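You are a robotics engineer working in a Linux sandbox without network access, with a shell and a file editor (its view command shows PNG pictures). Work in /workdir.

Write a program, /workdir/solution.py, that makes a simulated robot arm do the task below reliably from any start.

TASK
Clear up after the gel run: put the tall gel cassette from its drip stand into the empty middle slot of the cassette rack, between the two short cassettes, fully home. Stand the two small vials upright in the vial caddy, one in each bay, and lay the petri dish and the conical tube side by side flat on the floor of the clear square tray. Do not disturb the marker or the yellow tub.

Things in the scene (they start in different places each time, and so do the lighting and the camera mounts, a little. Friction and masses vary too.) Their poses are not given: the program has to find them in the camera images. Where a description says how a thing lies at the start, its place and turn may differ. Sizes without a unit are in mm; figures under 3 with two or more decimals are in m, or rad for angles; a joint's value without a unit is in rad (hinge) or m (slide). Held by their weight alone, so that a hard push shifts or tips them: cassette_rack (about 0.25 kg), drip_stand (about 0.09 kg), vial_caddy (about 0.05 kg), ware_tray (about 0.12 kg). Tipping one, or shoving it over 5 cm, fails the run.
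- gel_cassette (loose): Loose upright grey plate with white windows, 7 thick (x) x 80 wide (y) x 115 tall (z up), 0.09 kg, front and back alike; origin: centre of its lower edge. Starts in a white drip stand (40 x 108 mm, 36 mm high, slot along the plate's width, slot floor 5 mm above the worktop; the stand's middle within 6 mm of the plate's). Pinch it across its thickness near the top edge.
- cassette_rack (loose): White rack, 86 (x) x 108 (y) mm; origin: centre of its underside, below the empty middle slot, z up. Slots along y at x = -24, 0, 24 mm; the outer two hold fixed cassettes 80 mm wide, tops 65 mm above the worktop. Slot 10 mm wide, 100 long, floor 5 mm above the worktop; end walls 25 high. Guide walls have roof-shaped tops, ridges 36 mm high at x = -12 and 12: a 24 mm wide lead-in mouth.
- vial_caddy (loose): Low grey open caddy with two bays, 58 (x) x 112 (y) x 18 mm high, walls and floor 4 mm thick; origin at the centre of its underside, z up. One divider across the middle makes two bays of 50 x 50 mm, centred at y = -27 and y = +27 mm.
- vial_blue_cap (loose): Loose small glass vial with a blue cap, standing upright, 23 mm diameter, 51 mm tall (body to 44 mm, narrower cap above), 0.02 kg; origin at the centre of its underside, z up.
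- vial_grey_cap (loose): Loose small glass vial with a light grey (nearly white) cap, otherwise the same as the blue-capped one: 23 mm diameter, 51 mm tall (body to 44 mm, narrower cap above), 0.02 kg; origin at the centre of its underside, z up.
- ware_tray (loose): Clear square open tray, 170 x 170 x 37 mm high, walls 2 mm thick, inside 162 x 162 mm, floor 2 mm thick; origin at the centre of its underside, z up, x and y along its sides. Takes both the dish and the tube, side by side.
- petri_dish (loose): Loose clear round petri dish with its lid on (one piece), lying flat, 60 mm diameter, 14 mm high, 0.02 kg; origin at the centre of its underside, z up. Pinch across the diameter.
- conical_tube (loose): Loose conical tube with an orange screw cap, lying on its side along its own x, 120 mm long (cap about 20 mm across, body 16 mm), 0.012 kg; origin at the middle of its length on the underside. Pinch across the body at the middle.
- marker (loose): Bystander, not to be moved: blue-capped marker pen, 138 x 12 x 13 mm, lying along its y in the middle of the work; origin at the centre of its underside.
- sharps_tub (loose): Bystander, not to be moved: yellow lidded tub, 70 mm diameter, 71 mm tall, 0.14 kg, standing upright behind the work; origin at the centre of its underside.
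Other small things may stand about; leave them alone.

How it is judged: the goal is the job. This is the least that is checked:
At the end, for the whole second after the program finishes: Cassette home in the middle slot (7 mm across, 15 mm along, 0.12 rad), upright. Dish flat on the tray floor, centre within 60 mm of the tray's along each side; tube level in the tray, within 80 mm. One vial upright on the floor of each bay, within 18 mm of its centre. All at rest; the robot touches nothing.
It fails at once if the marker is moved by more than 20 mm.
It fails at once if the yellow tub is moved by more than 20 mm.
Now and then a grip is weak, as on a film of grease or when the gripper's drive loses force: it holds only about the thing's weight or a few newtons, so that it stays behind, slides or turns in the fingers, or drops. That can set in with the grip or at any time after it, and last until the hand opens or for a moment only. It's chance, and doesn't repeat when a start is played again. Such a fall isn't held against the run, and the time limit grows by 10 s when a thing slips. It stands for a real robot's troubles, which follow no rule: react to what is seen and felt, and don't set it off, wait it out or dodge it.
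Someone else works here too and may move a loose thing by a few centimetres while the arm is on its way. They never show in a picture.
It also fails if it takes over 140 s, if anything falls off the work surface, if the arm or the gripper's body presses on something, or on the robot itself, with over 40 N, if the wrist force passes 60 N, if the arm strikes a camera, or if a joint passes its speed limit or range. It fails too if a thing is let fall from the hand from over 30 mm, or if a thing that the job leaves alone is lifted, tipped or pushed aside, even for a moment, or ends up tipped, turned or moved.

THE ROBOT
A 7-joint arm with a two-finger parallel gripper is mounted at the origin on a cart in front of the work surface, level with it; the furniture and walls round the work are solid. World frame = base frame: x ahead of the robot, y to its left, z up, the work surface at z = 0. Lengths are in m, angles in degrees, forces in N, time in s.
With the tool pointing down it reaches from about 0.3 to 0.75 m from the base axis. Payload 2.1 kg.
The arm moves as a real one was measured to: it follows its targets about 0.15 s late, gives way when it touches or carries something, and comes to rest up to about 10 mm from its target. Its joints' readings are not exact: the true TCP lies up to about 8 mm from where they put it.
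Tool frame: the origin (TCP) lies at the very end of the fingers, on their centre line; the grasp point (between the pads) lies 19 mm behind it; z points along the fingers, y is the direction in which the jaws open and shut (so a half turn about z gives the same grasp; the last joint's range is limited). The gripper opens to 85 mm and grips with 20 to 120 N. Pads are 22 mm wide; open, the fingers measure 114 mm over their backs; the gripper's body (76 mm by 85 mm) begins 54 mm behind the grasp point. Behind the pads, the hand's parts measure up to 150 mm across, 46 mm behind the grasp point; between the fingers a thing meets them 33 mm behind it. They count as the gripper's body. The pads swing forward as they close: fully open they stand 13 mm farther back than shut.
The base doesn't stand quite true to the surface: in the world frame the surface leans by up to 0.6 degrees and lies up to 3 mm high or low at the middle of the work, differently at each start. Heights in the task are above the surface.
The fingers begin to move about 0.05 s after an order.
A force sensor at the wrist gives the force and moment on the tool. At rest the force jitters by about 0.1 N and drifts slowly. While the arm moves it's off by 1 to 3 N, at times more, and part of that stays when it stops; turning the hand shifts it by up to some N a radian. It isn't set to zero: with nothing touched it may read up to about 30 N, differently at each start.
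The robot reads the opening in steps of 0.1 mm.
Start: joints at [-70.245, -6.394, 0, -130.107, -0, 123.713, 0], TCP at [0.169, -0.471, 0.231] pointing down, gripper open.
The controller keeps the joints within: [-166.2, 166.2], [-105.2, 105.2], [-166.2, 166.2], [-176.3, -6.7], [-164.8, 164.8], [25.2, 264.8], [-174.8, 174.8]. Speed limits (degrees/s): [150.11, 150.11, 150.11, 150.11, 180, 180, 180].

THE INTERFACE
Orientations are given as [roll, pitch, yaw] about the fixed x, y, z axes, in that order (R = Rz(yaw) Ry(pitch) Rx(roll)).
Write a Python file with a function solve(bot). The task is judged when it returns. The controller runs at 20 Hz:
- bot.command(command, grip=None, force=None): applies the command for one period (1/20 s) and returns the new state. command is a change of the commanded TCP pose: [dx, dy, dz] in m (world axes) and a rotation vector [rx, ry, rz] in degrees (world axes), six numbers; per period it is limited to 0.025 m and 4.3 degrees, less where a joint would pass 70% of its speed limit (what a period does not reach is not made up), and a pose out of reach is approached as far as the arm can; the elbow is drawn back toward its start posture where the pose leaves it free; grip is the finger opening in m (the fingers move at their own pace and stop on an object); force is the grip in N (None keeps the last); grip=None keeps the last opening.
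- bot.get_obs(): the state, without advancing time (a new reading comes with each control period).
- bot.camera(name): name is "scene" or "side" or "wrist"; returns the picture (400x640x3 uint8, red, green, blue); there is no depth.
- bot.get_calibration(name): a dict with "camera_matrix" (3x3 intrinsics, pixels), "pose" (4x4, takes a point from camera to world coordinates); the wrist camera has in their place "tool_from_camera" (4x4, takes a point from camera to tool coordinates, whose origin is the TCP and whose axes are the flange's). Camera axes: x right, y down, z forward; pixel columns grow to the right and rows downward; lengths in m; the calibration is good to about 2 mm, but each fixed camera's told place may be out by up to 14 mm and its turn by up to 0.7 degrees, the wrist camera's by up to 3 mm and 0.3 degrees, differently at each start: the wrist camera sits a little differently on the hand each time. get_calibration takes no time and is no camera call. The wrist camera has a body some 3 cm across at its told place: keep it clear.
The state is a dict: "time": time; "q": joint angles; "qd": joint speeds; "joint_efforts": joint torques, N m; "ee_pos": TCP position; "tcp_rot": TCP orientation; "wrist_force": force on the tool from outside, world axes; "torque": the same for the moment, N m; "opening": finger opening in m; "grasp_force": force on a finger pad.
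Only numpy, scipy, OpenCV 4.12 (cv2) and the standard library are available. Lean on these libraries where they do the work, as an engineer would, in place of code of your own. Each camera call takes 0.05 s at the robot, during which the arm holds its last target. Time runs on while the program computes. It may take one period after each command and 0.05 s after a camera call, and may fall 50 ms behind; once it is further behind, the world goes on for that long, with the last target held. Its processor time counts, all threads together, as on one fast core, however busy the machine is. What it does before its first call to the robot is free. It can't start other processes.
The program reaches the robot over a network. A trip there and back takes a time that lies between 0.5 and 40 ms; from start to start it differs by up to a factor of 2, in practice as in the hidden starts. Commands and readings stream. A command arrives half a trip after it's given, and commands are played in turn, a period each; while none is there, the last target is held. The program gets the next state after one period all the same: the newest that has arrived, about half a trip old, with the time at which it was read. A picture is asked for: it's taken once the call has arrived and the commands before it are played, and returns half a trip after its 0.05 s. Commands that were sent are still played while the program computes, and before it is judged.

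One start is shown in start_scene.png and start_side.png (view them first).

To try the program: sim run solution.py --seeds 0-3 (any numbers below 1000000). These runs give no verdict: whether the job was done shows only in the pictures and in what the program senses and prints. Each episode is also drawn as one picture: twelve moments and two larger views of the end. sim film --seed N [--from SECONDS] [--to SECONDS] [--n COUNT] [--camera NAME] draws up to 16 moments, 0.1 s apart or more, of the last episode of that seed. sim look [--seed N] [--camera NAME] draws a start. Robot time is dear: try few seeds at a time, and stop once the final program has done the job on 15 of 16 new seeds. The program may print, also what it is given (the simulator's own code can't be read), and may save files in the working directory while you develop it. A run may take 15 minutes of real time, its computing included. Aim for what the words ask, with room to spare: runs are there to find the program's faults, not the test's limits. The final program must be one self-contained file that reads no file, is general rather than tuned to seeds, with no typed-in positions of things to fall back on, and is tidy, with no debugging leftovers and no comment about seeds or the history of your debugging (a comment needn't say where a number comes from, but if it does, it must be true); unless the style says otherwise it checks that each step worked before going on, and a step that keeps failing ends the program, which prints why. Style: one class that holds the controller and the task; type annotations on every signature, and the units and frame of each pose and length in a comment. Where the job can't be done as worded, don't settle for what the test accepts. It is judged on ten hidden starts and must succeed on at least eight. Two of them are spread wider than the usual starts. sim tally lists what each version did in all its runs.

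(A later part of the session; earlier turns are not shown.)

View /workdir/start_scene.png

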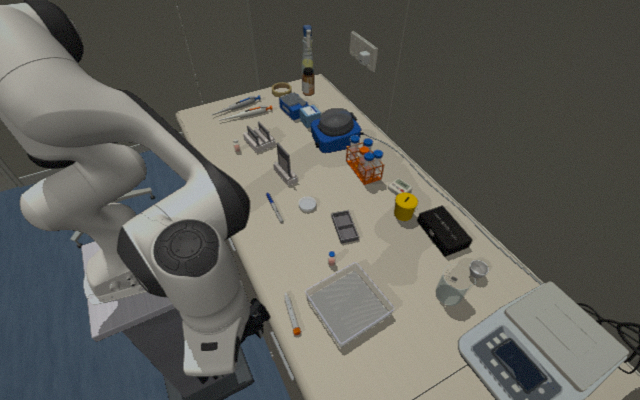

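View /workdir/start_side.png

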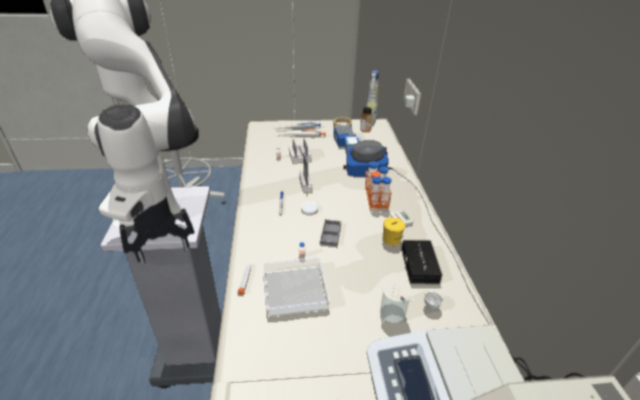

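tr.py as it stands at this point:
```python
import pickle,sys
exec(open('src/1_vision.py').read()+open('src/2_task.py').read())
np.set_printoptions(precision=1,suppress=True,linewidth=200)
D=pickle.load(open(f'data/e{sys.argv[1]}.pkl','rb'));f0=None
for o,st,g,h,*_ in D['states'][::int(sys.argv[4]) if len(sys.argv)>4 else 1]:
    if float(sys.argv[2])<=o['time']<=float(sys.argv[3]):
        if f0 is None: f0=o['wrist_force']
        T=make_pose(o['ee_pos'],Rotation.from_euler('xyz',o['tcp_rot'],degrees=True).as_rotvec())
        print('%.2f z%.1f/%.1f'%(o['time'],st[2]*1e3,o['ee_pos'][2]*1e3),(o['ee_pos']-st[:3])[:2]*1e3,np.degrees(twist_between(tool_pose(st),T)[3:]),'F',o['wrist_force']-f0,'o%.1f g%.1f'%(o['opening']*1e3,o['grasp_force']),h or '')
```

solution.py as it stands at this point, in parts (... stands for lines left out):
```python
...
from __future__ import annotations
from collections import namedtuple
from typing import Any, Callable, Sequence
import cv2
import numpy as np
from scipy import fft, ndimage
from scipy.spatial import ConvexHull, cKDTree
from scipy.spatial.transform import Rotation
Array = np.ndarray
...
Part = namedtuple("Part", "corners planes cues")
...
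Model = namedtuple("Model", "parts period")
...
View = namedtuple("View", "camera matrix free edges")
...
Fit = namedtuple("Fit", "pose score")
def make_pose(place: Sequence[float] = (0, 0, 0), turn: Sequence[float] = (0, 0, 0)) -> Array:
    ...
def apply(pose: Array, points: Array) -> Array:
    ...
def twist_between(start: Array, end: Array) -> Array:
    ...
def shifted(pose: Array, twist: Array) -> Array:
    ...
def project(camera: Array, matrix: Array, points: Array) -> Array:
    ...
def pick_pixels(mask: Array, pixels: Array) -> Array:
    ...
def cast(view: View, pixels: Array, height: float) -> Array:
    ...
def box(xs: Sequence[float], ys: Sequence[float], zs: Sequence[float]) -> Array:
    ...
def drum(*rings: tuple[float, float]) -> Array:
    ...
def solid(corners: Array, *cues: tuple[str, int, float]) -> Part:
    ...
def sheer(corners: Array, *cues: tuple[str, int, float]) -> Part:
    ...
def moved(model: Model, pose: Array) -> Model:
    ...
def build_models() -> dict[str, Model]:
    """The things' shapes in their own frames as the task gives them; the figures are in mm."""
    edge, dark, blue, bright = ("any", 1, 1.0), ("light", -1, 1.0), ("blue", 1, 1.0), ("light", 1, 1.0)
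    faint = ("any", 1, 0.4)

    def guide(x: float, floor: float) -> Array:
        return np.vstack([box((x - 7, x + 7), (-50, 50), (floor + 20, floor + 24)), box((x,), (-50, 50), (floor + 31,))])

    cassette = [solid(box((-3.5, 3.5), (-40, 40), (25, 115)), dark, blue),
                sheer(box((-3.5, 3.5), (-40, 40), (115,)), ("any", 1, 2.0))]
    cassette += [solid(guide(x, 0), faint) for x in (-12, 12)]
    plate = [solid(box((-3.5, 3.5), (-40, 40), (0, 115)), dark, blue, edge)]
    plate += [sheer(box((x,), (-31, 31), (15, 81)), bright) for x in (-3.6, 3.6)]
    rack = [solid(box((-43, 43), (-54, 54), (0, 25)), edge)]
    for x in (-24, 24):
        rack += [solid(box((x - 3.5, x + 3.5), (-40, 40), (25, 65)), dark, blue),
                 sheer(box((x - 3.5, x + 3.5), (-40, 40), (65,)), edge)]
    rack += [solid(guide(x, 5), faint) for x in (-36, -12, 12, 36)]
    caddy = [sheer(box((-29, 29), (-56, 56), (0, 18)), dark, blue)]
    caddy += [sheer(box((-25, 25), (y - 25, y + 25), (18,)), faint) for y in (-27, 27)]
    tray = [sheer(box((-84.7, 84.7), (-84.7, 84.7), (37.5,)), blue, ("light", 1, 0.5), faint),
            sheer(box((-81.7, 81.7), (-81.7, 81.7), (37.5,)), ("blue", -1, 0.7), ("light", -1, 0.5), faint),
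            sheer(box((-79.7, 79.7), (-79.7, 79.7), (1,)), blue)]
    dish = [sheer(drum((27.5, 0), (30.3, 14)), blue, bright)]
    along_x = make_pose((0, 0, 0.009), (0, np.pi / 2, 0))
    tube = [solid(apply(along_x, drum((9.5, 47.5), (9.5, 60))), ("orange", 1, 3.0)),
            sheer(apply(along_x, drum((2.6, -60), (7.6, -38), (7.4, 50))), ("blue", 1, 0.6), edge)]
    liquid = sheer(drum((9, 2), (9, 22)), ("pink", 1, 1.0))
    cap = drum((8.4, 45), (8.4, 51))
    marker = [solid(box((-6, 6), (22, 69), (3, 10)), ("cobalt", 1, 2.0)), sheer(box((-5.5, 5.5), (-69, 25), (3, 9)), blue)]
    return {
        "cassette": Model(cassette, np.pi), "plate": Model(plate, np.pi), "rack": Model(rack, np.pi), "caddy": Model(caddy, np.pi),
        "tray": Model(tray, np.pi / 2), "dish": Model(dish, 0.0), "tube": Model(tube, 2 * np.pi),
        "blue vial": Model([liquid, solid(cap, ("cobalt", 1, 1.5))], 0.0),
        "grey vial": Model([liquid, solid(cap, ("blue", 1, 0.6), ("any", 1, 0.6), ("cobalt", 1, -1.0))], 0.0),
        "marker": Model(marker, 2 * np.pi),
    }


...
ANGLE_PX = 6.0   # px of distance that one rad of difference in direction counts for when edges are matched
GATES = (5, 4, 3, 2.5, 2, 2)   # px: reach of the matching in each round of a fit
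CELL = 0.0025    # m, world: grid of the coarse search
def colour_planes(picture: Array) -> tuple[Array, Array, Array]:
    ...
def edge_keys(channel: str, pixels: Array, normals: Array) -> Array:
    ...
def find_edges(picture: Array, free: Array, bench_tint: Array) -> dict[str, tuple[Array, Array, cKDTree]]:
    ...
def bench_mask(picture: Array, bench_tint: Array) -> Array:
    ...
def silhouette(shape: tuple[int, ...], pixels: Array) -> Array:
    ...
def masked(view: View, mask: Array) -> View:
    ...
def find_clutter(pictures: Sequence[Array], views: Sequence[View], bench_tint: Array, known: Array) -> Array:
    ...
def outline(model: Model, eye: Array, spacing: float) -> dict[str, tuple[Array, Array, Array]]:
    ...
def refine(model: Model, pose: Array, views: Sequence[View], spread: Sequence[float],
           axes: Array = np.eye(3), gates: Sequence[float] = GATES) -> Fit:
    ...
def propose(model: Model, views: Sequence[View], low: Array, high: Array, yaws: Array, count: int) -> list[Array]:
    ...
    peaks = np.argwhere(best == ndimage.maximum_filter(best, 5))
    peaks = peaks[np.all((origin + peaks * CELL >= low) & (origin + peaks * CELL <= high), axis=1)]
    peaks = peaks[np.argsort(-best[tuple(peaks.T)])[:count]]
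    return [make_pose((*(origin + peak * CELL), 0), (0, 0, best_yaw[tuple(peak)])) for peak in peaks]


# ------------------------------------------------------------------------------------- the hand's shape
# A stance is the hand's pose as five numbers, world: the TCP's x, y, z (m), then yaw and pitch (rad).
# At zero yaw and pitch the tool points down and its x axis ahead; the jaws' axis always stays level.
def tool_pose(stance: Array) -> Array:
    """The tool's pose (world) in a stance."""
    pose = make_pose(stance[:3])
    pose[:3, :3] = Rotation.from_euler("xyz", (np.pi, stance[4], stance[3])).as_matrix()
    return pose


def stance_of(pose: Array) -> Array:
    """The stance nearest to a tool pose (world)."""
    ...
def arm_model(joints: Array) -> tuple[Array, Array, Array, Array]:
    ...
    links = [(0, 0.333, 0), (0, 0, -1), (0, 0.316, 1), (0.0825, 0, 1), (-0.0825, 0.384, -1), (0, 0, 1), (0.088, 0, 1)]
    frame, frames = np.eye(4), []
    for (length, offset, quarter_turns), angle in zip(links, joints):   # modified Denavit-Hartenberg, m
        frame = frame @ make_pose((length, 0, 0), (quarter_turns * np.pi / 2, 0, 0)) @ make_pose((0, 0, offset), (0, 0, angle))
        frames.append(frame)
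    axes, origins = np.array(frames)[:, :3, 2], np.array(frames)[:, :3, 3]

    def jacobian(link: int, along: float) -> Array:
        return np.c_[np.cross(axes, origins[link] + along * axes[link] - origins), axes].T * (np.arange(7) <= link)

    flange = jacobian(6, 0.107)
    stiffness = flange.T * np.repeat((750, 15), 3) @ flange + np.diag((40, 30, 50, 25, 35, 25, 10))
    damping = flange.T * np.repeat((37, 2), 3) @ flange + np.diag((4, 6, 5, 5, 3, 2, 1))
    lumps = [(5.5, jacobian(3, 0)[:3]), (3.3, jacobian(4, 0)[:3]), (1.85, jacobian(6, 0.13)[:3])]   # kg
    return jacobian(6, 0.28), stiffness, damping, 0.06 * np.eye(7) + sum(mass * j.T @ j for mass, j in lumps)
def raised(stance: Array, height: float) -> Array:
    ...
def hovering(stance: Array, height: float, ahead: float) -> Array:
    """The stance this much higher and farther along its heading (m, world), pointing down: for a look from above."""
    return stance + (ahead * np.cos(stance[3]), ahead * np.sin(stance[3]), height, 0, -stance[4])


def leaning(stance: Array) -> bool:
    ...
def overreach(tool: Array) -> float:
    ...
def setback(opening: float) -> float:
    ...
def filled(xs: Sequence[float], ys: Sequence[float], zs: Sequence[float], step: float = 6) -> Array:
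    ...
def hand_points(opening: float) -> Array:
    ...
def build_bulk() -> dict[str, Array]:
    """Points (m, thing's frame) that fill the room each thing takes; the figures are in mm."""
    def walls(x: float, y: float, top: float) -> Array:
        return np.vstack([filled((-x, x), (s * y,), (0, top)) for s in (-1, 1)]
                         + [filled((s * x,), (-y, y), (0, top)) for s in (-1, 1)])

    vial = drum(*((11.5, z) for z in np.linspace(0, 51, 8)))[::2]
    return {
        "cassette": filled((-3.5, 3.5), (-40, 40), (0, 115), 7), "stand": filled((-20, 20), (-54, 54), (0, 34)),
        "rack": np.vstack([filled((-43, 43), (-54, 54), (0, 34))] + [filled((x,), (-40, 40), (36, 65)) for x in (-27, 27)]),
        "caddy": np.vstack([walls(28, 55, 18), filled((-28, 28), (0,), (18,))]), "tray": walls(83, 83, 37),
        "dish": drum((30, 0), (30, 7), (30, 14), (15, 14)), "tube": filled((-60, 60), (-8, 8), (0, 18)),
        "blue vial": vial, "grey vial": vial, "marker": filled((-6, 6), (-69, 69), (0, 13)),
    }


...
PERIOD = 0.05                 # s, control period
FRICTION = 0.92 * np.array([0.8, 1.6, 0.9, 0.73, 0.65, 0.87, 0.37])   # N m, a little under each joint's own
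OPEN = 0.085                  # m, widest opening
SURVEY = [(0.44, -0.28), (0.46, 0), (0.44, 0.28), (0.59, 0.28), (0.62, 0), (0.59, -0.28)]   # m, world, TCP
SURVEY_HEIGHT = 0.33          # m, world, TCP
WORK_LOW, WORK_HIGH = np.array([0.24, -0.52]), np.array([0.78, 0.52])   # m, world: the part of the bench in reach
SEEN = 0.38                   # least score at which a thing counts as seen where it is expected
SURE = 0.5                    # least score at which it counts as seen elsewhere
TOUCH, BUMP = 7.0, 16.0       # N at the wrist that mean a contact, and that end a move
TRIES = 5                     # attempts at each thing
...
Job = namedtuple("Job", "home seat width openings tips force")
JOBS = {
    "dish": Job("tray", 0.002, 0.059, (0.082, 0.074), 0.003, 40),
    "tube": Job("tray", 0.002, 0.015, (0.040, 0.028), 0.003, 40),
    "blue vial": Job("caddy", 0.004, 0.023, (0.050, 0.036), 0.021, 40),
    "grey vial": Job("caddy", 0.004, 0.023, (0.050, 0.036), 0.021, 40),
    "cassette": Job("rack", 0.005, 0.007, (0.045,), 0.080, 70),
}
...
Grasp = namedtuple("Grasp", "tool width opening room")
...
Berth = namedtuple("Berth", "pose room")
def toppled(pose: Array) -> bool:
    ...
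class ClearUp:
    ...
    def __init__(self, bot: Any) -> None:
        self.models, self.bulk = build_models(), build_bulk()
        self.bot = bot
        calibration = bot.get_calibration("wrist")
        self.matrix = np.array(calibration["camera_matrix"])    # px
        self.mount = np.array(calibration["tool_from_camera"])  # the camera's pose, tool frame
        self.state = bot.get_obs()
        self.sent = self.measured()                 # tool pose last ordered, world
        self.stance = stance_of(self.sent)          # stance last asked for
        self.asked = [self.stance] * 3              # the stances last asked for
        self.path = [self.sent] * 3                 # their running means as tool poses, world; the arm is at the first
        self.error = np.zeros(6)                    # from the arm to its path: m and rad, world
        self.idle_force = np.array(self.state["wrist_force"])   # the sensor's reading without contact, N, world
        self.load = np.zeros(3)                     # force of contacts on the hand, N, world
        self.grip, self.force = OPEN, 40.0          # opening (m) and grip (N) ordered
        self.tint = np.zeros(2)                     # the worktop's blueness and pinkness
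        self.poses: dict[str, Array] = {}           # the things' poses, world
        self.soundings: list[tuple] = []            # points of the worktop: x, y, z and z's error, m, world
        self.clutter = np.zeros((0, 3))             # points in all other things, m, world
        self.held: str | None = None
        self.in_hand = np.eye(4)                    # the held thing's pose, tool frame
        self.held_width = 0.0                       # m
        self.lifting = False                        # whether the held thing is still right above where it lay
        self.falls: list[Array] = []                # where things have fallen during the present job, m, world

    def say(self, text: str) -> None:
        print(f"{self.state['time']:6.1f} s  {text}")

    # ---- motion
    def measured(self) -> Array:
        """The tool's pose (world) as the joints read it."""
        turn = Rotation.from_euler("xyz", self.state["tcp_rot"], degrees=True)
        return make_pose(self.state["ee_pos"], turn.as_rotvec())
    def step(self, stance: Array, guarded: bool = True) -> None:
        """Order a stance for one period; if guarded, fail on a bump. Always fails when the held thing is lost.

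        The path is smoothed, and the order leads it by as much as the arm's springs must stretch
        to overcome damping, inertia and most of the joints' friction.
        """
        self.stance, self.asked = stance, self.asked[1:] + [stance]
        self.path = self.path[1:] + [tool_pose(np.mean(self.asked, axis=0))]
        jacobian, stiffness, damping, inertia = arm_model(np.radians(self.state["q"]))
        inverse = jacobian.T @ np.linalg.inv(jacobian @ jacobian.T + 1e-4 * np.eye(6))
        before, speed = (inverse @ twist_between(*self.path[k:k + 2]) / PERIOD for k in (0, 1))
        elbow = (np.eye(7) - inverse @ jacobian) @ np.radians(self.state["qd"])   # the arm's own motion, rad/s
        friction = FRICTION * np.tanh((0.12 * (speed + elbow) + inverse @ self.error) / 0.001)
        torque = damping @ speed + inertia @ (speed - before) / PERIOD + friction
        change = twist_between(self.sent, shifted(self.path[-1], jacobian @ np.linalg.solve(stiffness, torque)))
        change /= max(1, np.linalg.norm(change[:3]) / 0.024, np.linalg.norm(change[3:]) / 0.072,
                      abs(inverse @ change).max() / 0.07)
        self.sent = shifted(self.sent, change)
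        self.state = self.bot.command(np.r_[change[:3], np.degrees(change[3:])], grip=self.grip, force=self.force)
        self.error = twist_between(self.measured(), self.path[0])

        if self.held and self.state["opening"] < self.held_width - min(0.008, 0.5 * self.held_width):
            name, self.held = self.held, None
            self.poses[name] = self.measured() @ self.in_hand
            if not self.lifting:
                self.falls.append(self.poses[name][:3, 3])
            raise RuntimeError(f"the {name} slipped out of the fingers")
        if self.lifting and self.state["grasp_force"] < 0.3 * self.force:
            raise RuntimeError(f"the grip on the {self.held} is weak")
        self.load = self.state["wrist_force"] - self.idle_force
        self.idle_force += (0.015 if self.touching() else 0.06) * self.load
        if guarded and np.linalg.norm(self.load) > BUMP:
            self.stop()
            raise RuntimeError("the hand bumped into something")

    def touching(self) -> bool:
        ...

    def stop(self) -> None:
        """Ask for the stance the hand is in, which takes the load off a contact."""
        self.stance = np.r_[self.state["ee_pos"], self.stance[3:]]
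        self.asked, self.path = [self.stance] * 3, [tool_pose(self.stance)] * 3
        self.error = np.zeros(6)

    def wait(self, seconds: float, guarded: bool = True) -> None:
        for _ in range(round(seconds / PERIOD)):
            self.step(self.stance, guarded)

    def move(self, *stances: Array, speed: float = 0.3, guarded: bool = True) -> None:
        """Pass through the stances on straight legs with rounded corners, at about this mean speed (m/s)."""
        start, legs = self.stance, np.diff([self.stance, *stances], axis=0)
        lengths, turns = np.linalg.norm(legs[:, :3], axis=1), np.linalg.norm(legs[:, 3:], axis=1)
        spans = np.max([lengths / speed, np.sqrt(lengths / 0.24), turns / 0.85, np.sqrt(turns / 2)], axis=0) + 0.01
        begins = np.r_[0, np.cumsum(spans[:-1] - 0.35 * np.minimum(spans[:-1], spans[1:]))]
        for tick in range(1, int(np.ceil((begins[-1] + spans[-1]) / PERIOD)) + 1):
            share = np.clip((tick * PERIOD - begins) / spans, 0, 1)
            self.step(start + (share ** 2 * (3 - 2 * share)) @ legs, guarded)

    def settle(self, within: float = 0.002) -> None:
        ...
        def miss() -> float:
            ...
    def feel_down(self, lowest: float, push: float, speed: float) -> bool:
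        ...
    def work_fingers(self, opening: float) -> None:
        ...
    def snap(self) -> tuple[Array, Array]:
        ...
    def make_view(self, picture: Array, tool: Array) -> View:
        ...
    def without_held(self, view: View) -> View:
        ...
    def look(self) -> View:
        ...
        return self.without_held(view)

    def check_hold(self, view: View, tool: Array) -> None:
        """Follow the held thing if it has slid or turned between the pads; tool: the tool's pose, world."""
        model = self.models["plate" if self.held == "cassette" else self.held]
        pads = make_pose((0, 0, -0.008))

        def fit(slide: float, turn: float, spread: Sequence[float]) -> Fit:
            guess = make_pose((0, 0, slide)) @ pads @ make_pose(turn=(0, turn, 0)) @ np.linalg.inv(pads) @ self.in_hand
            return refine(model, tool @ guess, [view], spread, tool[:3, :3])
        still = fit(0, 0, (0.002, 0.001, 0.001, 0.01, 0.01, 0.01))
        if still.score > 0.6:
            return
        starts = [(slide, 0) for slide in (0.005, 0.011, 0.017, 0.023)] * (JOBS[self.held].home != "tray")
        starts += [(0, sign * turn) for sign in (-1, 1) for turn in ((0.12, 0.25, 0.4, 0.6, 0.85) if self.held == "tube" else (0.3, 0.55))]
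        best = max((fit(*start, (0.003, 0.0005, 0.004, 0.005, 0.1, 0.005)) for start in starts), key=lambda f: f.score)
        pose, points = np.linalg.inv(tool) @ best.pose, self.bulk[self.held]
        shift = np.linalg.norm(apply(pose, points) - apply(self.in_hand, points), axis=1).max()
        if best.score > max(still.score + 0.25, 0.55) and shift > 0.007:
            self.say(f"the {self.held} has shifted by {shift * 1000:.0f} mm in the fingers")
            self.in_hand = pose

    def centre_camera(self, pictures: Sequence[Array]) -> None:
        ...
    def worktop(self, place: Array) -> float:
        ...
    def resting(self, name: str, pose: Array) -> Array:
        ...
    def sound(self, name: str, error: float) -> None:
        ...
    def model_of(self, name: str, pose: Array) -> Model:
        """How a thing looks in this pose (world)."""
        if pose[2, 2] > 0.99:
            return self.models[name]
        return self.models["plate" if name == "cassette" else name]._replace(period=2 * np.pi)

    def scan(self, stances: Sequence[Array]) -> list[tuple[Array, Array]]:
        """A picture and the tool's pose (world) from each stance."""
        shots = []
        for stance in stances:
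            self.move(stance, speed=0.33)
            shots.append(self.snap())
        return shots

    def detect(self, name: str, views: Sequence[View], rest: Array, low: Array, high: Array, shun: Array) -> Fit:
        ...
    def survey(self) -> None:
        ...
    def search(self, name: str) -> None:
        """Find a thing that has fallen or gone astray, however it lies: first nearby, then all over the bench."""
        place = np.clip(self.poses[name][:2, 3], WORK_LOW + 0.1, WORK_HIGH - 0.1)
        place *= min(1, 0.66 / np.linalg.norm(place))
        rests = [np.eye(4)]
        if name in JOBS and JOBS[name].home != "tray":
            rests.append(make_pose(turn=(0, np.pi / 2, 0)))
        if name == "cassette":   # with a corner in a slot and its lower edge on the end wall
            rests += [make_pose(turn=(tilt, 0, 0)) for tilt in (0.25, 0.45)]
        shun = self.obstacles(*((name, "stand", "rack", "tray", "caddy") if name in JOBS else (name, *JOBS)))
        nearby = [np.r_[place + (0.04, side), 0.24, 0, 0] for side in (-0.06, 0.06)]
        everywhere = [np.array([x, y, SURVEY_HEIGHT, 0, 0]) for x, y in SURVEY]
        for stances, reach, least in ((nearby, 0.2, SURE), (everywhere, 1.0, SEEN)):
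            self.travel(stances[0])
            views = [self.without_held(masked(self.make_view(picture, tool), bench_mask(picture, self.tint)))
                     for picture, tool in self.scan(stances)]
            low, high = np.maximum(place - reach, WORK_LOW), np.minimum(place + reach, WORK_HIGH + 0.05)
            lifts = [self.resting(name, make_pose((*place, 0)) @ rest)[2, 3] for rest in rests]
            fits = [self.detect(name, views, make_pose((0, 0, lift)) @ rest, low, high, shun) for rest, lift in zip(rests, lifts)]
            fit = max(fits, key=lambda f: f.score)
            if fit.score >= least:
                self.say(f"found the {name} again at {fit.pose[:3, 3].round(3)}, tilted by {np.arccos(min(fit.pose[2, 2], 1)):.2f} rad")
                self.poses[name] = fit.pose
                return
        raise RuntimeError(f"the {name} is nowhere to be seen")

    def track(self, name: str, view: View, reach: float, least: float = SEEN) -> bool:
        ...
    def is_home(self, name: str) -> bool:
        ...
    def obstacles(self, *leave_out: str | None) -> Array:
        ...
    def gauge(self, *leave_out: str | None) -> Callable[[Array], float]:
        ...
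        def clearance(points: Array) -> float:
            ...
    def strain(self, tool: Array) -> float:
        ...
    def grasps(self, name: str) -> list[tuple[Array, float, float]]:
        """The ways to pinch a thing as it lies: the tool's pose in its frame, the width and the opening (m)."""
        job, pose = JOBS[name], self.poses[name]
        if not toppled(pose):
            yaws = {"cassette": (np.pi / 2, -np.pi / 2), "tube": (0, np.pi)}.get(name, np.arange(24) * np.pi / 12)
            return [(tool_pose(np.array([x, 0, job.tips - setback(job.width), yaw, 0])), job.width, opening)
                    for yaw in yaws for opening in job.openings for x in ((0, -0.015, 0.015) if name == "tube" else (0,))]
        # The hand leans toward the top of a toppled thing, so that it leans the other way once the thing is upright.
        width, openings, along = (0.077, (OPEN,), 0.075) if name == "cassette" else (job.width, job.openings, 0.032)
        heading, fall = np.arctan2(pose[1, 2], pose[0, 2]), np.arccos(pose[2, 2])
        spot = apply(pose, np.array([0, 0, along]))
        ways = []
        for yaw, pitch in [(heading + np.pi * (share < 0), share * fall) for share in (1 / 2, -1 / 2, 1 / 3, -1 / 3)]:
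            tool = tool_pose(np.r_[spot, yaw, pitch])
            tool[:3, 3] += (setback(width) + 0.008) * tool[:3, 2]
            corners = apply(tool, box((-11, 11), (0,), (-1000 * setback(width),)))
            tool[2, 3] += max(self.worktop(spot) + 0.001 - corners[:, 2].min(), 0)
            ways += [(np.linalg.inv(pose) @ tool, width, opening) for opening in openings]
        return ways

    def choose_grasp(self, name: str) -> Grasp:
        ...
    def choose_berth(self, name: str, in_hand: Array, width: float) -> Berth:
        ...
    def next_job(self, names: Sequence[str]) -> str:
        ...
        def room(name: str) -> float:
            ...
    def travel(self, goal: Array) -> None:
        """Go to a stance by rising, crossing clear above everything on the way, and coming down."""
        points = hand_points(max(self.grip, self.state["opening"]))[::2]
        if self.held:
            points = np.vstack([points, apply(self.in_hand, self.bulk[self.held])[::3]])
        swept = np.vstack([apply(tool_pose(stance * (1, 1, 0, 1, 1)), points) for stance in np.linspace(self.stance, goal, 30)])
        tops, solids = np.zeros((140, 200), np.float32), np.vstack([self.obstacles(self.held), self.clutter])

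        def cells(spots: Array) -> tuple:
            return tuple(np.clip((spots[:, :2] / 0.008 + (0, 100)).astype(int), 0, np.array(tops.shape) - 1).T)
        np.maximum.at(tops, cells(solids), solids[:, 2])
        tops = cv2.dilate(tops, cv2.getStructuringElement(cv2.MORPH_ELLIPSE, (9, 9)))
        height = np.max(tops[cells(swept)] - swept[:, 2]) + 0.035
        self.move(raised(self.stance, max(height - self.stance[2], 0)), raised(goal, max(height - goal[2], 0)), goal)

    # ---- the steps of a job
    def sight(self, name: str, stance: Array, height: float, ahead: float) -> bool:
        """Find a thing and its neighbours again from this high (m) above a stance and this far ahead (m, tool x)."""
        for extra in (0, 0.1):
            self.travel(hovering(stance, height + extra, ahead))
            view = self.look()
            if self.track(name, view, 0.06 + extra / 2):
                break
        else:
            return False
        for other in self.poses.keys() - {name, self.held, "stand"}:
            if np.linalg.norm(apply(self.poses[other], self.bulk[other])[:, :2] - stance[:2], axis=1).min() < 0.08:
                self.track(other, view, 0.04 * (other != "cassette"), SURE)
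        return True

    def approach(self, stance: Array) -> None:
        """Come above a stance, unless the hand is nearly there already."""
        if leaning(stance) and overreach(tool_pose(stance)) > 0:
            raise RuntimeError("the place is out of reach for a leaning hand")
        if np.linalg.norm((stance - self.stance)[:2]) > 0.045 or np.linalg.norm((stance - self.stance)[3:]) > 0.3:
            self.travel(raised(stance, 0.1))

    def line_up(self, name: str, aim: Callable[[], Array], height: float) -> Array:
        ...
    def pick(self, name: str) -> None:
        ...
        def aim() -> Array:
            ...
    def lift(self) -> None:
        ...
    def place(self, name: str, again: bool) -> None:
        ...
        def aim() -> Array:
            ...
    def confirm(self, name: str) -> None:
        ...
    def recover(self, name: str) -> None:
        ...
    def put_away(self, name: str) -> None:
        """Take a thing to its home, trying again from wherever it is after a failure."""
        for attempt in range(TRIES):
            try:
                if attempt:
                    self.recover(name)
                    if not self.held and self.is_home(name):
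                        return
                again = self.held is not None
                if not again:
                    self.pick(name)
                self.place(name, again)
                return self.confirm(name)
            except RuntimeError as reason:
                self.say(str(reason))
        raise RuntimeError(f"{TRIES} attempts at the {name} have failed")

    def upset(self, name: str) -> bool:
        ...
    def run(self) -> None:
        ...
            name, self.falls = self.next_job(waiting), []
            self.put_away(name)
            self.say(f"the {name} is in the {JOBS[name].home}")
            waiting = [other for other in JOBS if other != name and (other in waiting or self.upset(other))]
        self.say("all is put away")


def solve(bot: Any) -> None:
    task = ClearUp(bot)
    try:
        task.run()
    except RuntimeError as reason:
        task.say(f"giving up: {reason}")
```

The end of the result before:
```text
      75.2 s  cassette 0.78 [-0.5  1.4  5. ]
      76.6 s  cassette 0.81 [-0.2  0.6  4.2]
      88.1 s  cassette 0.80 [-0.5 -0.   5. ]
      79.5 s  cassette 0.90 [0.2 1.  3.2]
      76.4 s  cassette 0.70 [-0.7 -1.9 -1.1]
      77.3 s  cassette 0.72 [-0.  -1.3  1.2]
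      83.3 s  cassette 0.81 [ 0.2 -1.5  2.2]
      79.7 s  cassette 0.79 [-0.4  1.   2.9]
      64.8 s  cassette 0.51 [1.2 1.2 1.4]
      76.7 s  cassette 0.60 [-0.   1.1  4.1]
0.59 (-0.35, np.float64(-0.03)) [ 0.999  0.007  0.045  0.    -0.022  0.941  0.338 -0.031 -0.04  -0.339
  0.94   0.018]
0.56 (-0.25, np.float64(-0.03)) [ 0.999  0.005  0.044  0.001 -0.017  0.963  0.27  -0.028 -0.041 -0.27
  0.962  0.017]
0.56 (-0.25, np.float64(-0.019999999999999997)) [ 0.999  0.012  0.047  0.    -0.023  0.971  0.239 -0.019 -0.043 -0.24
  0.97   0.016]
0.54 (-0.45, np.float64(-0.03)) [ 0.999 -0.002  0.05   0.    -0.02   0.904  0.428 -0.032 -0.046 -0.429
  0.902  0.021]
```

```bash
cd /workdir; python3 - <<'F'
p='src/2_task.py'; s=open(p).read()
def rep(a,b,n=1):
    global s
    assert s.count(a)==n,(a,s.count(a))
    s=s.replace(a,b)
rep('''self.models["plate" if name == "cassette" else name]._replace''','''self.models["plate" if name == "cassette" and toppled(pose) else name]._replace''')
rep("[make_pose(turn=(tilt, 0, 0)) for tilt in (0.25, 0.45)]","[make_pose(turn=(0.33, lean, 0)) for lean in (-0.045, 0.045)]")
rep('''            fit = max(fits, key=lambda f: f.score)
            if fit.score >= least''','''            fit = max(fits, key=lambda f: f.score)
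            if fit.score >= least''')
rep('''                    if not self.held and self.is_home(name):
''','''                    if not self.held and self.is_home(name) and name != "cassette":   # only touch shows that it is fully home
''')
open(p,'w').write(s)
F
cat src/1_vision.py src/2_task.py > solution.py; sed -i 's/; break$//' off.py;  OMP_NUM_THREADS=1 python3 off.py
```

```text
0.46 [0. 0. 1.] [ 0.003 -0.021  0.005]
0.48 [-0.993  0.1    0.069] [-0.009  0.056  0.001]
0.63 [0.039 0.297 0.954] [ 0.    -0.029  0.018]
0.58 [-0.043  0.332  0.942] [ 0.009 -0.035  0.012]
  49.6 s  found the cassette again at [ 0.563 -0.076  0.02 ], tilted by 0.30 rad
1.773510217666626 False
0.59 (-0.35, np.float64(-0.03)) [ 0.999  0.007  0.045  0.    -0.022  0.941  0.338 -0.031 -0.04  -0.339
  0.94   0.018]
0.56 (-0.25, np.float64(-0.03)) [ 0.999  0.005  0.044  0.001 -0.017  0.963  0.27  -0.028 -0.041 -0.27
  0.962  0.017]
0.56 (-0.25, np.float64(-0.019999999999999997)) [ 0.999  0.012  0.047  0.    -0.023  0.971  0.239 -0.019 -0.043 -0.24
  0.97   0.016]
0.54 (-0.45, np.float64(-0.03)) [ 0.999 -0.002  0.05   0.    -0.02   0.904  0.428 -0.032 -0.046 -0.429
  0.902  0.021]
0.43 [0. 0. 1.] [-0.094  0.189  0.004]
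0.77 [-0.999  0.009  0.033] [-0.076  0.289  0.001]
0.4 [0.032 0.309 0.951] [-0.042  0.104  0.017]
0.43 [-0.056  0.299  0.952] [-0.026  0.099  0.013]
  51.8 s  found the cassette again at [0.536 0.13  0.002], tilted by 1.54 rad
1.9426896572113037 False
0.58 [0. 0. 1.] [-0.022 -0.007  0.01 ]
0.8 [-0.988  0.074  0.139] [ 0.014 -0.176  0.006]
0.49 [0.043 0.363 0.931] [0.03  0.007 0.017]
0.53 [-0.023  0.313  0.949] [0.016 0.003 0.019]
  56.8 s  found the cassette again at [0.515 0.259 0.004], tilted by 1.43 rad
1.9547278881072998 False
```

```bash
cd /workdir; awk 'length>120{print FILENAME":"FNR": "length}' src/1_vision.py src/2_task.py | wc -l; awk 'length>120{print FNR": "$0}' src/1_vision.py; echo; awk 'length>120{print FNR": "$0}' src/2_task.py; python3 -m pyflakes solution.py; python3 - <<'F'
import pickle,glob,numpy as np,re
P={}
for l in open('/workdir/all.txt'):
    m=re.search(r's  ([a-z ]+) at \[(.*?)\], score ([\d.]+)',l)
    if m: P.setdefault(m[1],[]).append([*map(float,m[2].split()),float(m[3])])
for k,v in P.items():
    v=np.array(v); print(k,v.min(0),v.max(0),np.hypot(v[:,0],v[:,1]).max().round(2))
F
```

```text
24
111:         return np.vstack([box((x - 7, x + 7), (-50, 50), (floor + 20, floor + 24)), box((x,), (-50, 50), (floor + 31,))])
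134:     marker = [solid(box((-6, 6), (22, 69), (3, 10)), ("cobalt", 1, 2.0)), sheer(box((-5.5, 5.5), (-69, 25), (3, 9)), blue)]
136:         "cassette": Model(cassette, np.pi), "plate": Model(plate, np.pi), "rack": Model(rack, np.pi), "caddy": Model(caddy, np.pi),
227:     base = ndimage.binary_opening(seen[:, :, 0] & ~empty[:, :, 0] & ~ndimage.binary_fill_holes(outlines), np.ones((2, 2)))
327:                 along = (cast(view, pixels[inside] + gradients[inside, ::-1] * (1, -1), height) - spots[inside]) @ (1, 1j)
329:                 cover += pick_pixels(view.free, project(view.camera, view.matrix, np.c_[cells, np.full(len(cells), height)]))

26:         frame = frame @ make_pose((length, 0, 0), (quarter_turns * np.pi / 2, 0, 0)) @ make_pose((0, 0, offset), (0, 0, angle))
75:     sections = [(0, 11, inner + 7), (9, 11, inner + 8), (18, 12, inner + 13), (27, 13, inner + 15), (36, 14, inner + 15),
92:         "rack": np.vstack([filled((-43, 43), (-54, 54), (0, 34))] + [filled((x,), (-40, 40), (36, 65)) for x in (-27, 27)]),
321:         starts += [(0, sign * turn) for sign in (-1, 1) for turn in ((0.12, 0.25, 0.4, 0.6, 0.85) if self.held == "tube" else (0.3, 0.55))]
331:         corner = np.array([[0.007, 0, -setback(self.state["opening"])]])   # between the tips' far corners, m, tool frame
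345:         """Height of the worktop (m, world) at a place (m, world): a plane through the soundings, the near ones first."""
366:         self.soundings.append((*place[:2], self.worktop(place) + place[2] - self.resting(name, self.poses[name])[2, 3], error))
436:             fits = [self.detect(name, views, make_pose((0, 0, lift)) @ rest, low, high, shun) for rest, lift in zip(rests, lifts)]
439:                 self.say(f"found the {name} again at {fit.pose[:3, 3].round(3)}, tilted by {np.arccos(min(fit.pose[2, 2], 1)):.2f} rad")
452:             guesses += [pose @ rest for pose in propose(moved(model, rest), [view], place - reach, place + reach, yaws, 3)]
459:         along = [other for other, job in JOBS.items() if job.home == name and other != self.held and self.is_home(other)]
507:                     for yaw in yaws for opening in job.openings for x in ((0, -0.015, 0.015) if name == "tube" else (0,))]
526:         grasps = [Grasp(tool, width, opening, clearance(apply(pose @ tool, hands[opening]))) for tool, width, opening in ways]
527:         return max(grasps, key=lambda g: min(g.room, 0.014) + 0.3 * g.opening - 0.2 * abs(g.tool[0, 3]) - self.strain(pose @ g.tool))
570:         swept = np.vstack([apply(tool_pose(stance * (1, 1, 0, 1, 1)), points) for stance in np.linspace(self.stance, goal, 30)])
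631:         touch = stance[2] + floor - apply(tool_pose(stance), hand_points(grasp.opening))[:, 2].min()   # TCP height, world
730:                     if not self.held and self.is_home(name) and name != "cassette":   # only touch shows that it is fully home
746:         stance = np.r_[place + (0, 0, JOBS[name].tips), stance_of(self.poses[name] @ self.choose_grasp(name).tool)[3], 0]
rack [ 0.476 -0.435 -0.003  0.56 ] [0.667 0.434 0.006 0.78 ] 0.72
tray [ 0.522 -0.383  0.     0.32 ] [0.757 0.366 0.009 0.71 ] 0.76
dish [ 0.368 -0.359 -0.004  0.41 ] [0.558 0.375 0.007 0.77 ] 0.59
blue vial [ 0.364 -0.4   -0.002  0.49 ] [0.546 0.236 0.004 0.76 ] 0.59
grey vial [ 0.345 -0.382 -0.003  0.53 ] [0.508 0.411 0.006 0.87 ] 0.6
marker [ 0.368 -0.034 -0.004  0.44 ] [0.45  0.084 0.003 0.74 ] 0.45
tube [ 0.348 -0.283 -0.005  0.62 ] [0.495 0.395 0.003 0.86 ] 0.57
caddy [ 0.441 -0.371 -0.003  0.54 ] [0.696 0.385 0.005 0.76 ] 0.72
cassette [ 0.436 -0.431 -0.001  0.56 ] [0.661 0.428 0.011 0.72 ] 0.73
```

```bash
cd /workdir; python3 - <<'F'
def rep(a,b,n=1):
    global s
    assert s.count(a)==n,(a,s.count(a))
    s=s.replace(a,b)
p='src/1_vision.py'; s=open(p).read()
rep('''        return np.vstack([box((x - 7, x + 7), (-50, 50), (floor + 20, floor + 24)), box((x,), (-50, 50), (floor + 31,))])''',
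'''        """Corners (m) of a roof-shaped guide wall at x (mm) whose slot floor is at this height (mm)."""
        return np.vstack([box((x - 7, x + 7), (-50, 50), (20, 24)), box((x,), (-50, 50), (31,))]) + (0, 0, floor / 1000)''')
rep('''("cobalt", 1, 2.0)), sheer(box((-5.5''','''("cobalt", 1, 2.0)),
              sheer(box((-5.5''')
rep('''"rack": Model(rack, np.pi), "caddy": Model(caddy, np.pi),
        "tray": Model(tray, np.pi / 2), "dish"''','''"rack": Model(rack, np.pi),
        "caddy": Model(caddy, np.pi), "tray": Model(tray, np.pi / 2),
        "dish"''')
rep('''    base = ndimage.binary_opening(seen[:, :, 0] & ~empty[:, :, 0] & ~ndimage.binary_fill_holes(outlines), np.ones((2, 2)))
''','''    base = seen[:, :, 0] & ~empty[:, :, 0] & ~ndimage.binary_fill_holes(outlines)
    base = ndimage.binary_opening(base, np.ones((2, 2)))
''')
rep('''                along = (cast(view, pixels[inside] + gradients[inside, ::-1] * (1, -1), height) - spots[inside]) @ (1, 1j)
''','''                neighbours = pixels[inside] + gradients[inside, ::-1] * (1, -1)
                along = (cast(view, neighbours, height) - spots[inside]) @ (1, 1j)
''')
rep('''                cover += pick_pixels(view.free, project(view.camera, view.matrix, np.c_[cells, np.full(len(cells), height)]))
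''','''                level_cells = np.c_[cells, np.full(len(cells), height)]
                cover += pick_pixels(view.free, project(view.camera, view.matrix, level_cells))
''')
rep('''    """The things' shapes in their own frames as the task gives them; the figures are in mm."""''',
'''    """The things' shapes as the camera sees them, in the frames the task gives; the figures are in mm."""''')
open(p,'w').write(s)

p='src/2_task.py'; s=open(p).read()
rep('''        frame = frame @ make_pose((length, 0, 0), (quarter_turns * np.pi / 2, 0, 0)) @ make_pose((0, 0, offset), (0, 0, angle))
''','''        frame = frame @ make_pose((length, 0, 0), (quarter_turns * np.pi / 2, 0, 0))
        frame = frame @ make_pose((0, 0, offset), (0, 0, angle))
''')
rep('''(27, 13, inner + 15), (36, 14, inner + 15),
                (44, 19, inner + 30), (52, 19, inner + 32), (70, 19, inner / 2 + 52), (88, 19, 69)]
    half = np.vstack([filled((-x, x), (inner, y), (-back - z,), 12) for z, x, y in sections]   # mm behind the tips
''','''(27, 13, inner + 15),
                (36, 14, inner + 15), (44, 19, inner + 30), (52, 19, inner + 32), (70, 19, inner / 2 + 52),
                (88, 19, 69)]   # mm: behind the tips, half the width, out to the finger's back
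    half = np.vstack([filled((-x, x), (inner, y), (-back - z,), 12) for z, x, y in sections]
''')
rep('''(-54, 54), (0, 34))] + [filled((x,), (-40, 40), (36, 65)) for x in (-27, 27)]),''','''(-54, 54), (0, 34))]
                          + [filled((x,), (-40, 40), (36, 65)) for x in (-27, 27)]),''')
rep('''        starts = [(slide, 0) for slide in (0.005, 0.011, 0.017, 0.023)] * (JOBS[self.held].home != "tray")
        starts += [(0, sign * turn) for sign in (-1, 1) for turn in ((0.12, 0.25, 0.4, 0.6, 0.85) if self.held == "tube" else (0.3, 0.55))]
        best = max((fit(*start, (0.003, 0.0005, 0.004, 0.005, 0.1, 0.005)) for start in starts), key=lambda f: f.score)
''','''        slides = () if JOBS[self.held].home == "tray" else (0.005, 0.011, 0.017, 0.023)
        turns = (0.12, 0.25, 0.4, 0.6, 0.85) if self.held == "tube" else (0.3, 0.55)
        starts = [(slide, 0) for slide in slides] + [(0, sign * turn) for sign in (-1, 1) for turn in turns]
        best = max((fit(*start, (0.003, 0.0005, 0.004, 0.005, 0.1, 0.005)) for start in starts), key=lambda f: f.score)
''')
rep('''spread: Sequence[float]) -> Fit:
            guess''','''spread: Sequence[float]) -> Fit:
            """The match after a slide along the fingers (m) and a turn about the pads (rad), tool frame."""
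            guess''')
rep('''   # between the tips' far corners, m, tool frame''','''   # amid the tips' far corners, m, tool frame''')
rep('''a plane through the soundings, the near ones first."""''','''a plane fitted to the soundings near it."""''')
rep('''        self.soundings.append((*place[:2], self.worktop(place) + place[2] - self.resting(name, self.poses[name])[2, 3], error))
''','''        surplus = place[2] - self.resting(name, self.poses[name])[2, 3]
        self.soundings.append((*place[:2], self.worktop(place) + surplus, error))
''')
rep('''            fits = [self.detect(name, views, make_pose((0, 0, lift)) @ rest, low, high, shun) for rest, lift in zip(rests, lifts)]
            fit = max(fits, key=lambda f: f.score)
''','''            fit = max((self.detect(name, views, make_pose((0, 0, lift)) @ rest, low, high, shun)
                       for rest, lift in zip(rests, lifts)), key=lambda f: f.score)
''')
rep('''again at {fit.pose[:3, 3].round(3)}, tilted by {np.arccos(min(fit.pose[2, 2], 1)):.2f} rad")''','''again at {fit.pose[:3, 3].round(3)}" + ", fallen over" * int(toppled(fit.pose)))''')
rep('''            guesses += [pose @ rest for pose in propose(moved(model, rest), [view], place - reach, place + reach, yaws, 3)]
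''','''            nearby = propose(moved(model, rest), [view], place - reach, place + reach, yaws, 3)
            guesses += [pose @ rest for pose in nearby]
''')
rep('''        along = [other for other, job in JOBS.items() if job.home == name and other != self.held and self.is_home(other)]
''','''        along = [other for other in JOBS.keys() - {self.held} if JOBS[other].home == name and self.is_home(other)]
''')
rep('''            return [(tool_pose(np.array([x, 0, job.tips - setback(job.width), yaw, 0])), job.width, opening)
                    for yaw in yaws for opening in job.openings for x in ((0, -0.015, 0.015) if name == "tube" else (0,))]
''','''            offsets = (0, -0.015, 0.015) if name == "tube" else (0,)
            return [(tool_pose(np.array([x, 0, job.tips - setback(job.width), yaw, 0])), job.width, opening)
                    for yaw in yaws for opening in job.openings for x in offsets]
''')
rep('''        grasps = [Grasp(tool, width, opening, clearance(apply(pose @ tool, hands[opening]))) for tool, width, opening in ways]
        return max(grasps, key=lambda g: min(g.room, 0.014) + 0.3 * g.opening - 0.2 * abs(g.tool[0, 3]) - self.strain(pose @ g.tool))
''','''        grasps = [Grasp(tool, width, opening, clearance(apply(pose @ tool, hands[opening])))
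                  for tool, width, opening in ways]
        return max(grasps, key=lambda g: (min(g.room, 0.014) + 0.3 * g.opening
                                          - 0.2 * abs(g.tool[0, 3]) - self.strain(pose @ g.tool)))
''')
rep('''        swept = np.vstack([apply(tool_pose(stance * (1, 1, 0, 1, 1)), points) for stance in np.linspace(self.stance, goal, 30)])
''','''        crossing = np.linspace(self.stance, goal, 30) * (1, 1, 0, 1, 1)
        swept = np.vstack([apply(tool_pose(stance), points) for stance in crossing])
''')
rep('''        touch = stance[2] + floor - apply(tool_pose(stance), hand_points(grasp.opening))[:, 2].min()   # TCP height, world
''','''        tips = apply(tool_pose(stance), hand_points(grasp.opening))[:, 2].min()
        touch = stance[2] + floor - tips   # the TCP's height when the open fingers meet the worktop, m, world
''')
rep('''                    if not self.held and self.is_home(name) and name != "cassette":   # only touch shows that it is fully home
''','''                    if name != "cassette" and not self.held and self.is_home(name):   # the cassette is seated by touch
''')
rep('''        stance = np.r_[place + (0, 0, JOBS[name].tips), stance_of(self.poses[name] @ self.choose_grasp(name).tool)[3], 0]
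''','''        stance = np.r_[place + (0, 0, JOBS[name].tips), np.arctan2(place[1], place[0]), 0]
''')
rep('''    return stance + (ahead * np.cos(stance[3]), ahead * np.sin(stance[3]), height, 0, -stance[4])
''','''    place = stance[:2] + ahead * np.array([np.cos(stance[3]), np.sin(stance[3])])
    return np.r_[place * min(1, REACH / np.linalg.norm(place)), stance[2] + height, stance[3], 0]
''')
rep('''def tool_pose(stance''','''REACH = 0.76   # m from the base axis: as far as the TCP goes for a look from above


def tool_pose(stance''')
rep('''# A stance is the hand's pose as five numbers, world: the TCP's x, y, z (m), then yaw and pitch (rad).
# At zero yaw and pitch the tool points down and its x axis ahead; the jaws' axis always stays level.
REACH = 0.76   # m from the base axis: as far as the TCP goes for a look from above

''','''REACH = 0.76   # m from the base axis: as far as the TCP goes for a look from above


# A stance is the hand's pose as five numbers, world: the TCP's x, y, z (m), then yaw and pitch (rad).
# At zero yaw and pitch the tool points down and its x axis ahead; the jaws' axis always stays level.''')
# comments on units and frames
rep('''    def jacobian(link: int, along: float) -> Array:
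''','''    def jacobian(link: int, along: float) -> Array:
        """The Jacobian (m, rad, world) of the point this far (m) along a link's joint axis."""
''')
rep('''    def walls(x: float, y: float, top: float) -> Array:
''','''    def walls(x: float, y: float, top: float) -> Array:
        """Points (m) in four walls at +-x and +-y up to this height (mm)."""
''')
rep('''    def say(self, text: str) -> None:
''','''    def say(self, text: str) -> None:
        """Print a line with the robot's time."""
''')
rep('''    def wait(self, seconds: float, guarded: bool = True) -> None:
''','''    def wait(self, seconds: float, guarded: bool = True) -> None:
        """Hold the stance."""
''')
rep('''def solve(bot: Any) -> None:
''','''def solve(bot: Any) -> None:
    """Do the task, or print why it could not be done."""
''')
rep('"""Order a stance for one period;','"""Order a stance (world) for one period;')
rep("Pass through the stances on straight legs","Pass through the stances (world) on straight legs")
rep("Go to a stance by rising","Go to a stance (world) by rising")
rep("Come above a stance, unless","Come above a stance (world), unless")
rep("above a stance and this far ahead (m, tool x)","above a stance (world) and this far ahead (m)")
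rep("A picture and the tool's pose (world) from each stance.","A picture and the tool's pose (world) from each stance (world).")
rep("# stance last asked for","# stance last asked for, world")
rep("# the stances last asked for","# the stances last asked for, world")
rep("        width, openings, along = (0.077","        # Pinched by its edges at the fingers' very tips, the flat cassette reads a little under its width.\n        width, openings, along = (0.077")
rep('''        def cells(spots: Array) -> tuple:
''','''        def cells(spots: Array) -> tuple:
            """Indices of points (m, world) in the map of heights."""
''')
open(p,'w').write(s)
F
cat src/1_vision.py src/2_task.py > solution.py; awk 'length>120{print FNR": "length" "$0}' solution.py; python3 -c "import solution"; sed -n '/the steps of a job/,$p' solution.py
```

```text
807: 124                 self.say(f"found the {name} again at {fit.pose[:3, 3].round(3)}" + ", fallen over" * int(toppled(fit.pose)))
    # ---- the steps of a job
    def sight(self, name: str, stance: Array, height: float, ahead: float) -> bool:
        """Find a thing and its neighbours again from this high (m) above a stance (world) and this far ahead (m)."""
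        for extra in (0, 0.1):
            self.travel(hovering(stance, height + extra, ahead))
            view = self.look()
            if self.track(name, view, 0.06 + extra / 2):
                break
        else:
            return False
        for other in self.poses.keys() - {name, self.held, "stand"}:
            if np.linalg.norm(apply(self.poses[other], self.bulk[other])[:, :2] - stance[:2], axis=1).min() < 0.08:
                self.track(other, view, 0.04 * (other != "cassette"), SURE)
        return True

    def approach(self, stance: Array) -> None:
        """Come above a stance (world), unless the hand is nearly there already."""
        if leaning(stance) and overreach(tool_pose(stance)) > 0:
            raise RuntimeError("the place is out of reach for a leaning hand")
        if np.linalg.norm((stance - self.stance)[:2]) > 0.045 or np.linalg.norm((stance - self.stance)[3:]) > 0.3:
            self.travel(raised(stance, 0.1))

    def line_up(self, name: str, aim: Callable[[], Array], height: float) -> Array:
        """Stand this high (m) above the stance (world) aim() gives, following the thing if it has moved.

        Returns that stance. A leaning hand may hide the thing; then the last look from above counts.
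        """
        for _ in range(4):
            stance = aim()
            self.move(raised(stance, height))
            if not self.track(name, self.look(), 0.05, SURE if leaning(stance) else SEEN) and not leaning(stance):
                raise RuntimeError(f"the {name} is not to be seen from close by")
            if np.linalg.norm((aim() - stance)[:3]) < 0.007:
                return aim()
        raise RuntimeError(f"the {name} does not stay in one place")

    def pick(self, name: str) -> None:
        """Pinch a thing and lift it."""
        def aim() -> Array:
            return stance_of(self.poses[name] @ grasp.tool)

        grasp = self.choose_grasp(name)
        self.grip, self.force = grasp.opening, JOBS[name].force
        if not self.sight(name, aim(), 0.11, 0.0):
            raise RuntimeError(f"the {name} is not where it was")
        grasp = self.choose_grasp(name)
        self.grip = grasp.opening
        above = max(apply(self.poses[name], self.bulk[name])[:, 2].max() - aim()[2] + 0.018, 0.045)
        self.approach(aim())
        stance = self.line_up(name, aim, above)
        floor = apply(self.poses[name], self.bulk[name])[:, 2].min()
        tips = apply(tool_pose(stance), hand_points(grasp.opening))[:, 2].min()
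        touch = stance[2] + floor - tips   # the TCP's height when the open fingers meet the worktop, m, world
        if stance[2] - touch < 0.016:
            self.move(raised(stance, max(touch - stance[2] + 0.022, 0.02)), speed=0.1)
            self.settle()
            if not self.feel_down(touch - 0.014, 3, 0.025) or self.stance[2] > touch + 0.011:
                raise RuntimeError(f"the fingers did not find the worktop beside the {name}")
            error = self.stance[2] - touch
            self.poses[name] = make_pose((0, 0, error)) @ self.poses[name]
            self.sound(name, 0.001)
            self.move(aim(), guarded=False)
        else:
            self.move(raised(stance, above - 0.008), speed=0.1)
            self.settle()
            if self.feel_down(stance[2], 4, 0.05):
                raise RuntimeError(f"the fingers struck something on the way down to the {name}")
        self.settle()
        self.work_fingers(0.0)
        if abs(self.state["opening"] - grasp.width) > 0.004:
            raise RuntimeError(f"the fingers closed to {self.state['opening'] * 1000:.0f} mm on the {name}")
        self.in_hand = np.linalg.inv(grasp.tool)
        self.in_hand[[0, 2], 3] = (np.linalg.inv(self.measured()) @ self.poses[name])[[0, 2], 3]
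        self.held, self.held_width = name, self.state["opening"]
        self.lift()

    def lift(self) -> None:
        """Lift the thing just pinched; if the grip gives way, put it back at once."""
        start, self.lifting = self.stance, True
        try:
            self.move(raised(start, 0.045), speed=0.07)
        except RuntimeError:
            self.lifting = False
            if self.held:
                self.held = None
                self.stop()
                self.move(start, speed=0.06, guarded=False)
                self.wait(0.15, guarded=False)
            raise
        self.lifting = False

    def place(self, name: str, again: bool) -> None:
        """Set the held thing down in its home, let go and rise clear of it.

        If it stops short again after a new look at its home, it must have slid in the fingers.
        """
        def aim() -> Array:
            return stance_of(self.poses[job.home] @ berth.pose @ np.linalg.inv(self.in_hand))

        job, berth = JOBS[name], self.choose_berth(name, self.in_hand, self.held_width)
        if not self.sight(job.home, aim(), 0.14 if job.home == "tray" else 0.1, 0.03):
            self.search(job.home)
        berth = self.choose_berth(name, self.in_hand, self.held_width)
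        self.approach(aim())
        stance = self.line_up(job.home, aim, {"tray": 0.075, "caddy": 0.068, "rack": 0.078}[job.home])
        self.move(raised(stance, 0.045 if name == "cassette" else 0.022), speed=0.1)
        self.settle()
        self.feel_down(stance[2] - 0.03, 5 if name == "cassette" else 3, 0.03)
        early = self.state["ee_pos"][2] - stance[2]
        if early > 0.011:
            self.look()
            self.feel_down(stance[2], 9, 0.03)
            early = self.state["ee_pos"][2] - aim()[2]
            if early > (0.024 if again else 0.011):
                raise RuntimeError(f"the {name} stopped {early * 1000:.0f} mm short of its place")
        self.wait(0.1, guarded=False)
        self.poses[name] = self.resting(name, self.poses[job.home] @ berth.pose)
        self.held = None
        self.work_fingers(min(self.held_width + (0.03 if name == "cassette" else 0.014), OPEN))
        self.move(raised(self.stance, 0.05), speed=0.08)
        self.move(hovering(self.stance, 0.04, 0.03))

    def confirm(self, name: str) -> None:
        """Check from above that a thing just set down is in its home and at rest."""
        for _ in range(8):
            view, before = self.look(), self.poses[name]
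            self.track(JOBS[name].home, view, 0.0)
            seen = self.track(name, view, 0.0 if name == "cassette" else 0.05)
            if not seen or not self.is_home(name):
                raise RuntimeError(f"the {name} is not seen in its place")
            if np.linalg.norm(self.poses[name][:2, 3] - before[:2, 3]) < (0.002 if name == "tube" else 0.006):
                return
        raise RuntimeError(f"the {name} does not come to rest")

    def recover(self, name: str) -> None:
        """After a failed step, rise straight up; if the thing is not held, find out where it is."""
        if not self.held and self.grip == 0:
            self.work_fingers(min(self.state["opening"] + 0.02, OPEN))
        self.move(raised(self.stance, max(0.14 - self.stance[2], 0.05)), speed=0.12, guarded=False)
        if not self.held:
            self.grip = OPEN
            self.wait(0.4)
            if self.falls or leaning(self.stance) or not self.track(name, self.look(), 0.04, 0.6):
                self.search(name)

    def put_away(self, name: str) -> None:
        """Take a thing to its home, trying again from wherever it is after a failure."""
        for attempt in range(TRIES):
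            try:
                if attempt:
                    self.recover(name)
                    if name != "cassette" and not self.held and self.is_home(name):   # the cassette is seated by touch
                        return
                again = self.held is not None
                if not again:
                    self.pick(name)
                self.place(name, again)
                return self.confirm(name)
            except RuntimeError as reason:
                self.say(str(reason))
        raise RuntimeError(f"{TRIES} attempts at the {name} have failed")

    def upset(self, name: str) -> bool:
        """Whether a falling thing has knocked this one, which was put away before, out of its place."""
        place = self.poses[name][:3, 3]
        if all(np.linalg.norm((place - fall)[:2]) > 0.12 for fall in self.falls):
            return False
        stance = np.r_[place + (0, 0, JOBS[name].tips), np.arctan2(place[1], place[0]), 0]
        return not (self.sight(name, stance, 0.11, 0.03) and self.is_home(name))

    def run(self) -> None:
        """Do the whole task."""
        self.survey()
        waiting = list(JOBS)
        while waiting:
            name, self.falls = self.next_job(waiting), []
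            self.put_away(name)
            self.say(f"the {name} is in the {JOBS[name].home}")
            waiting = [other for other in JOBS if other != name and (other in waiting or self.upset(other))]
        self.say("all is put away")


def solve(bot: Any) -> None:
    """Do the task, or print why it could not be done."""
    task = ClearUp(bot)
    try:
        task.run()
    except RuntimeError as reason:
        task.say(f"giving up: {reason}")
```

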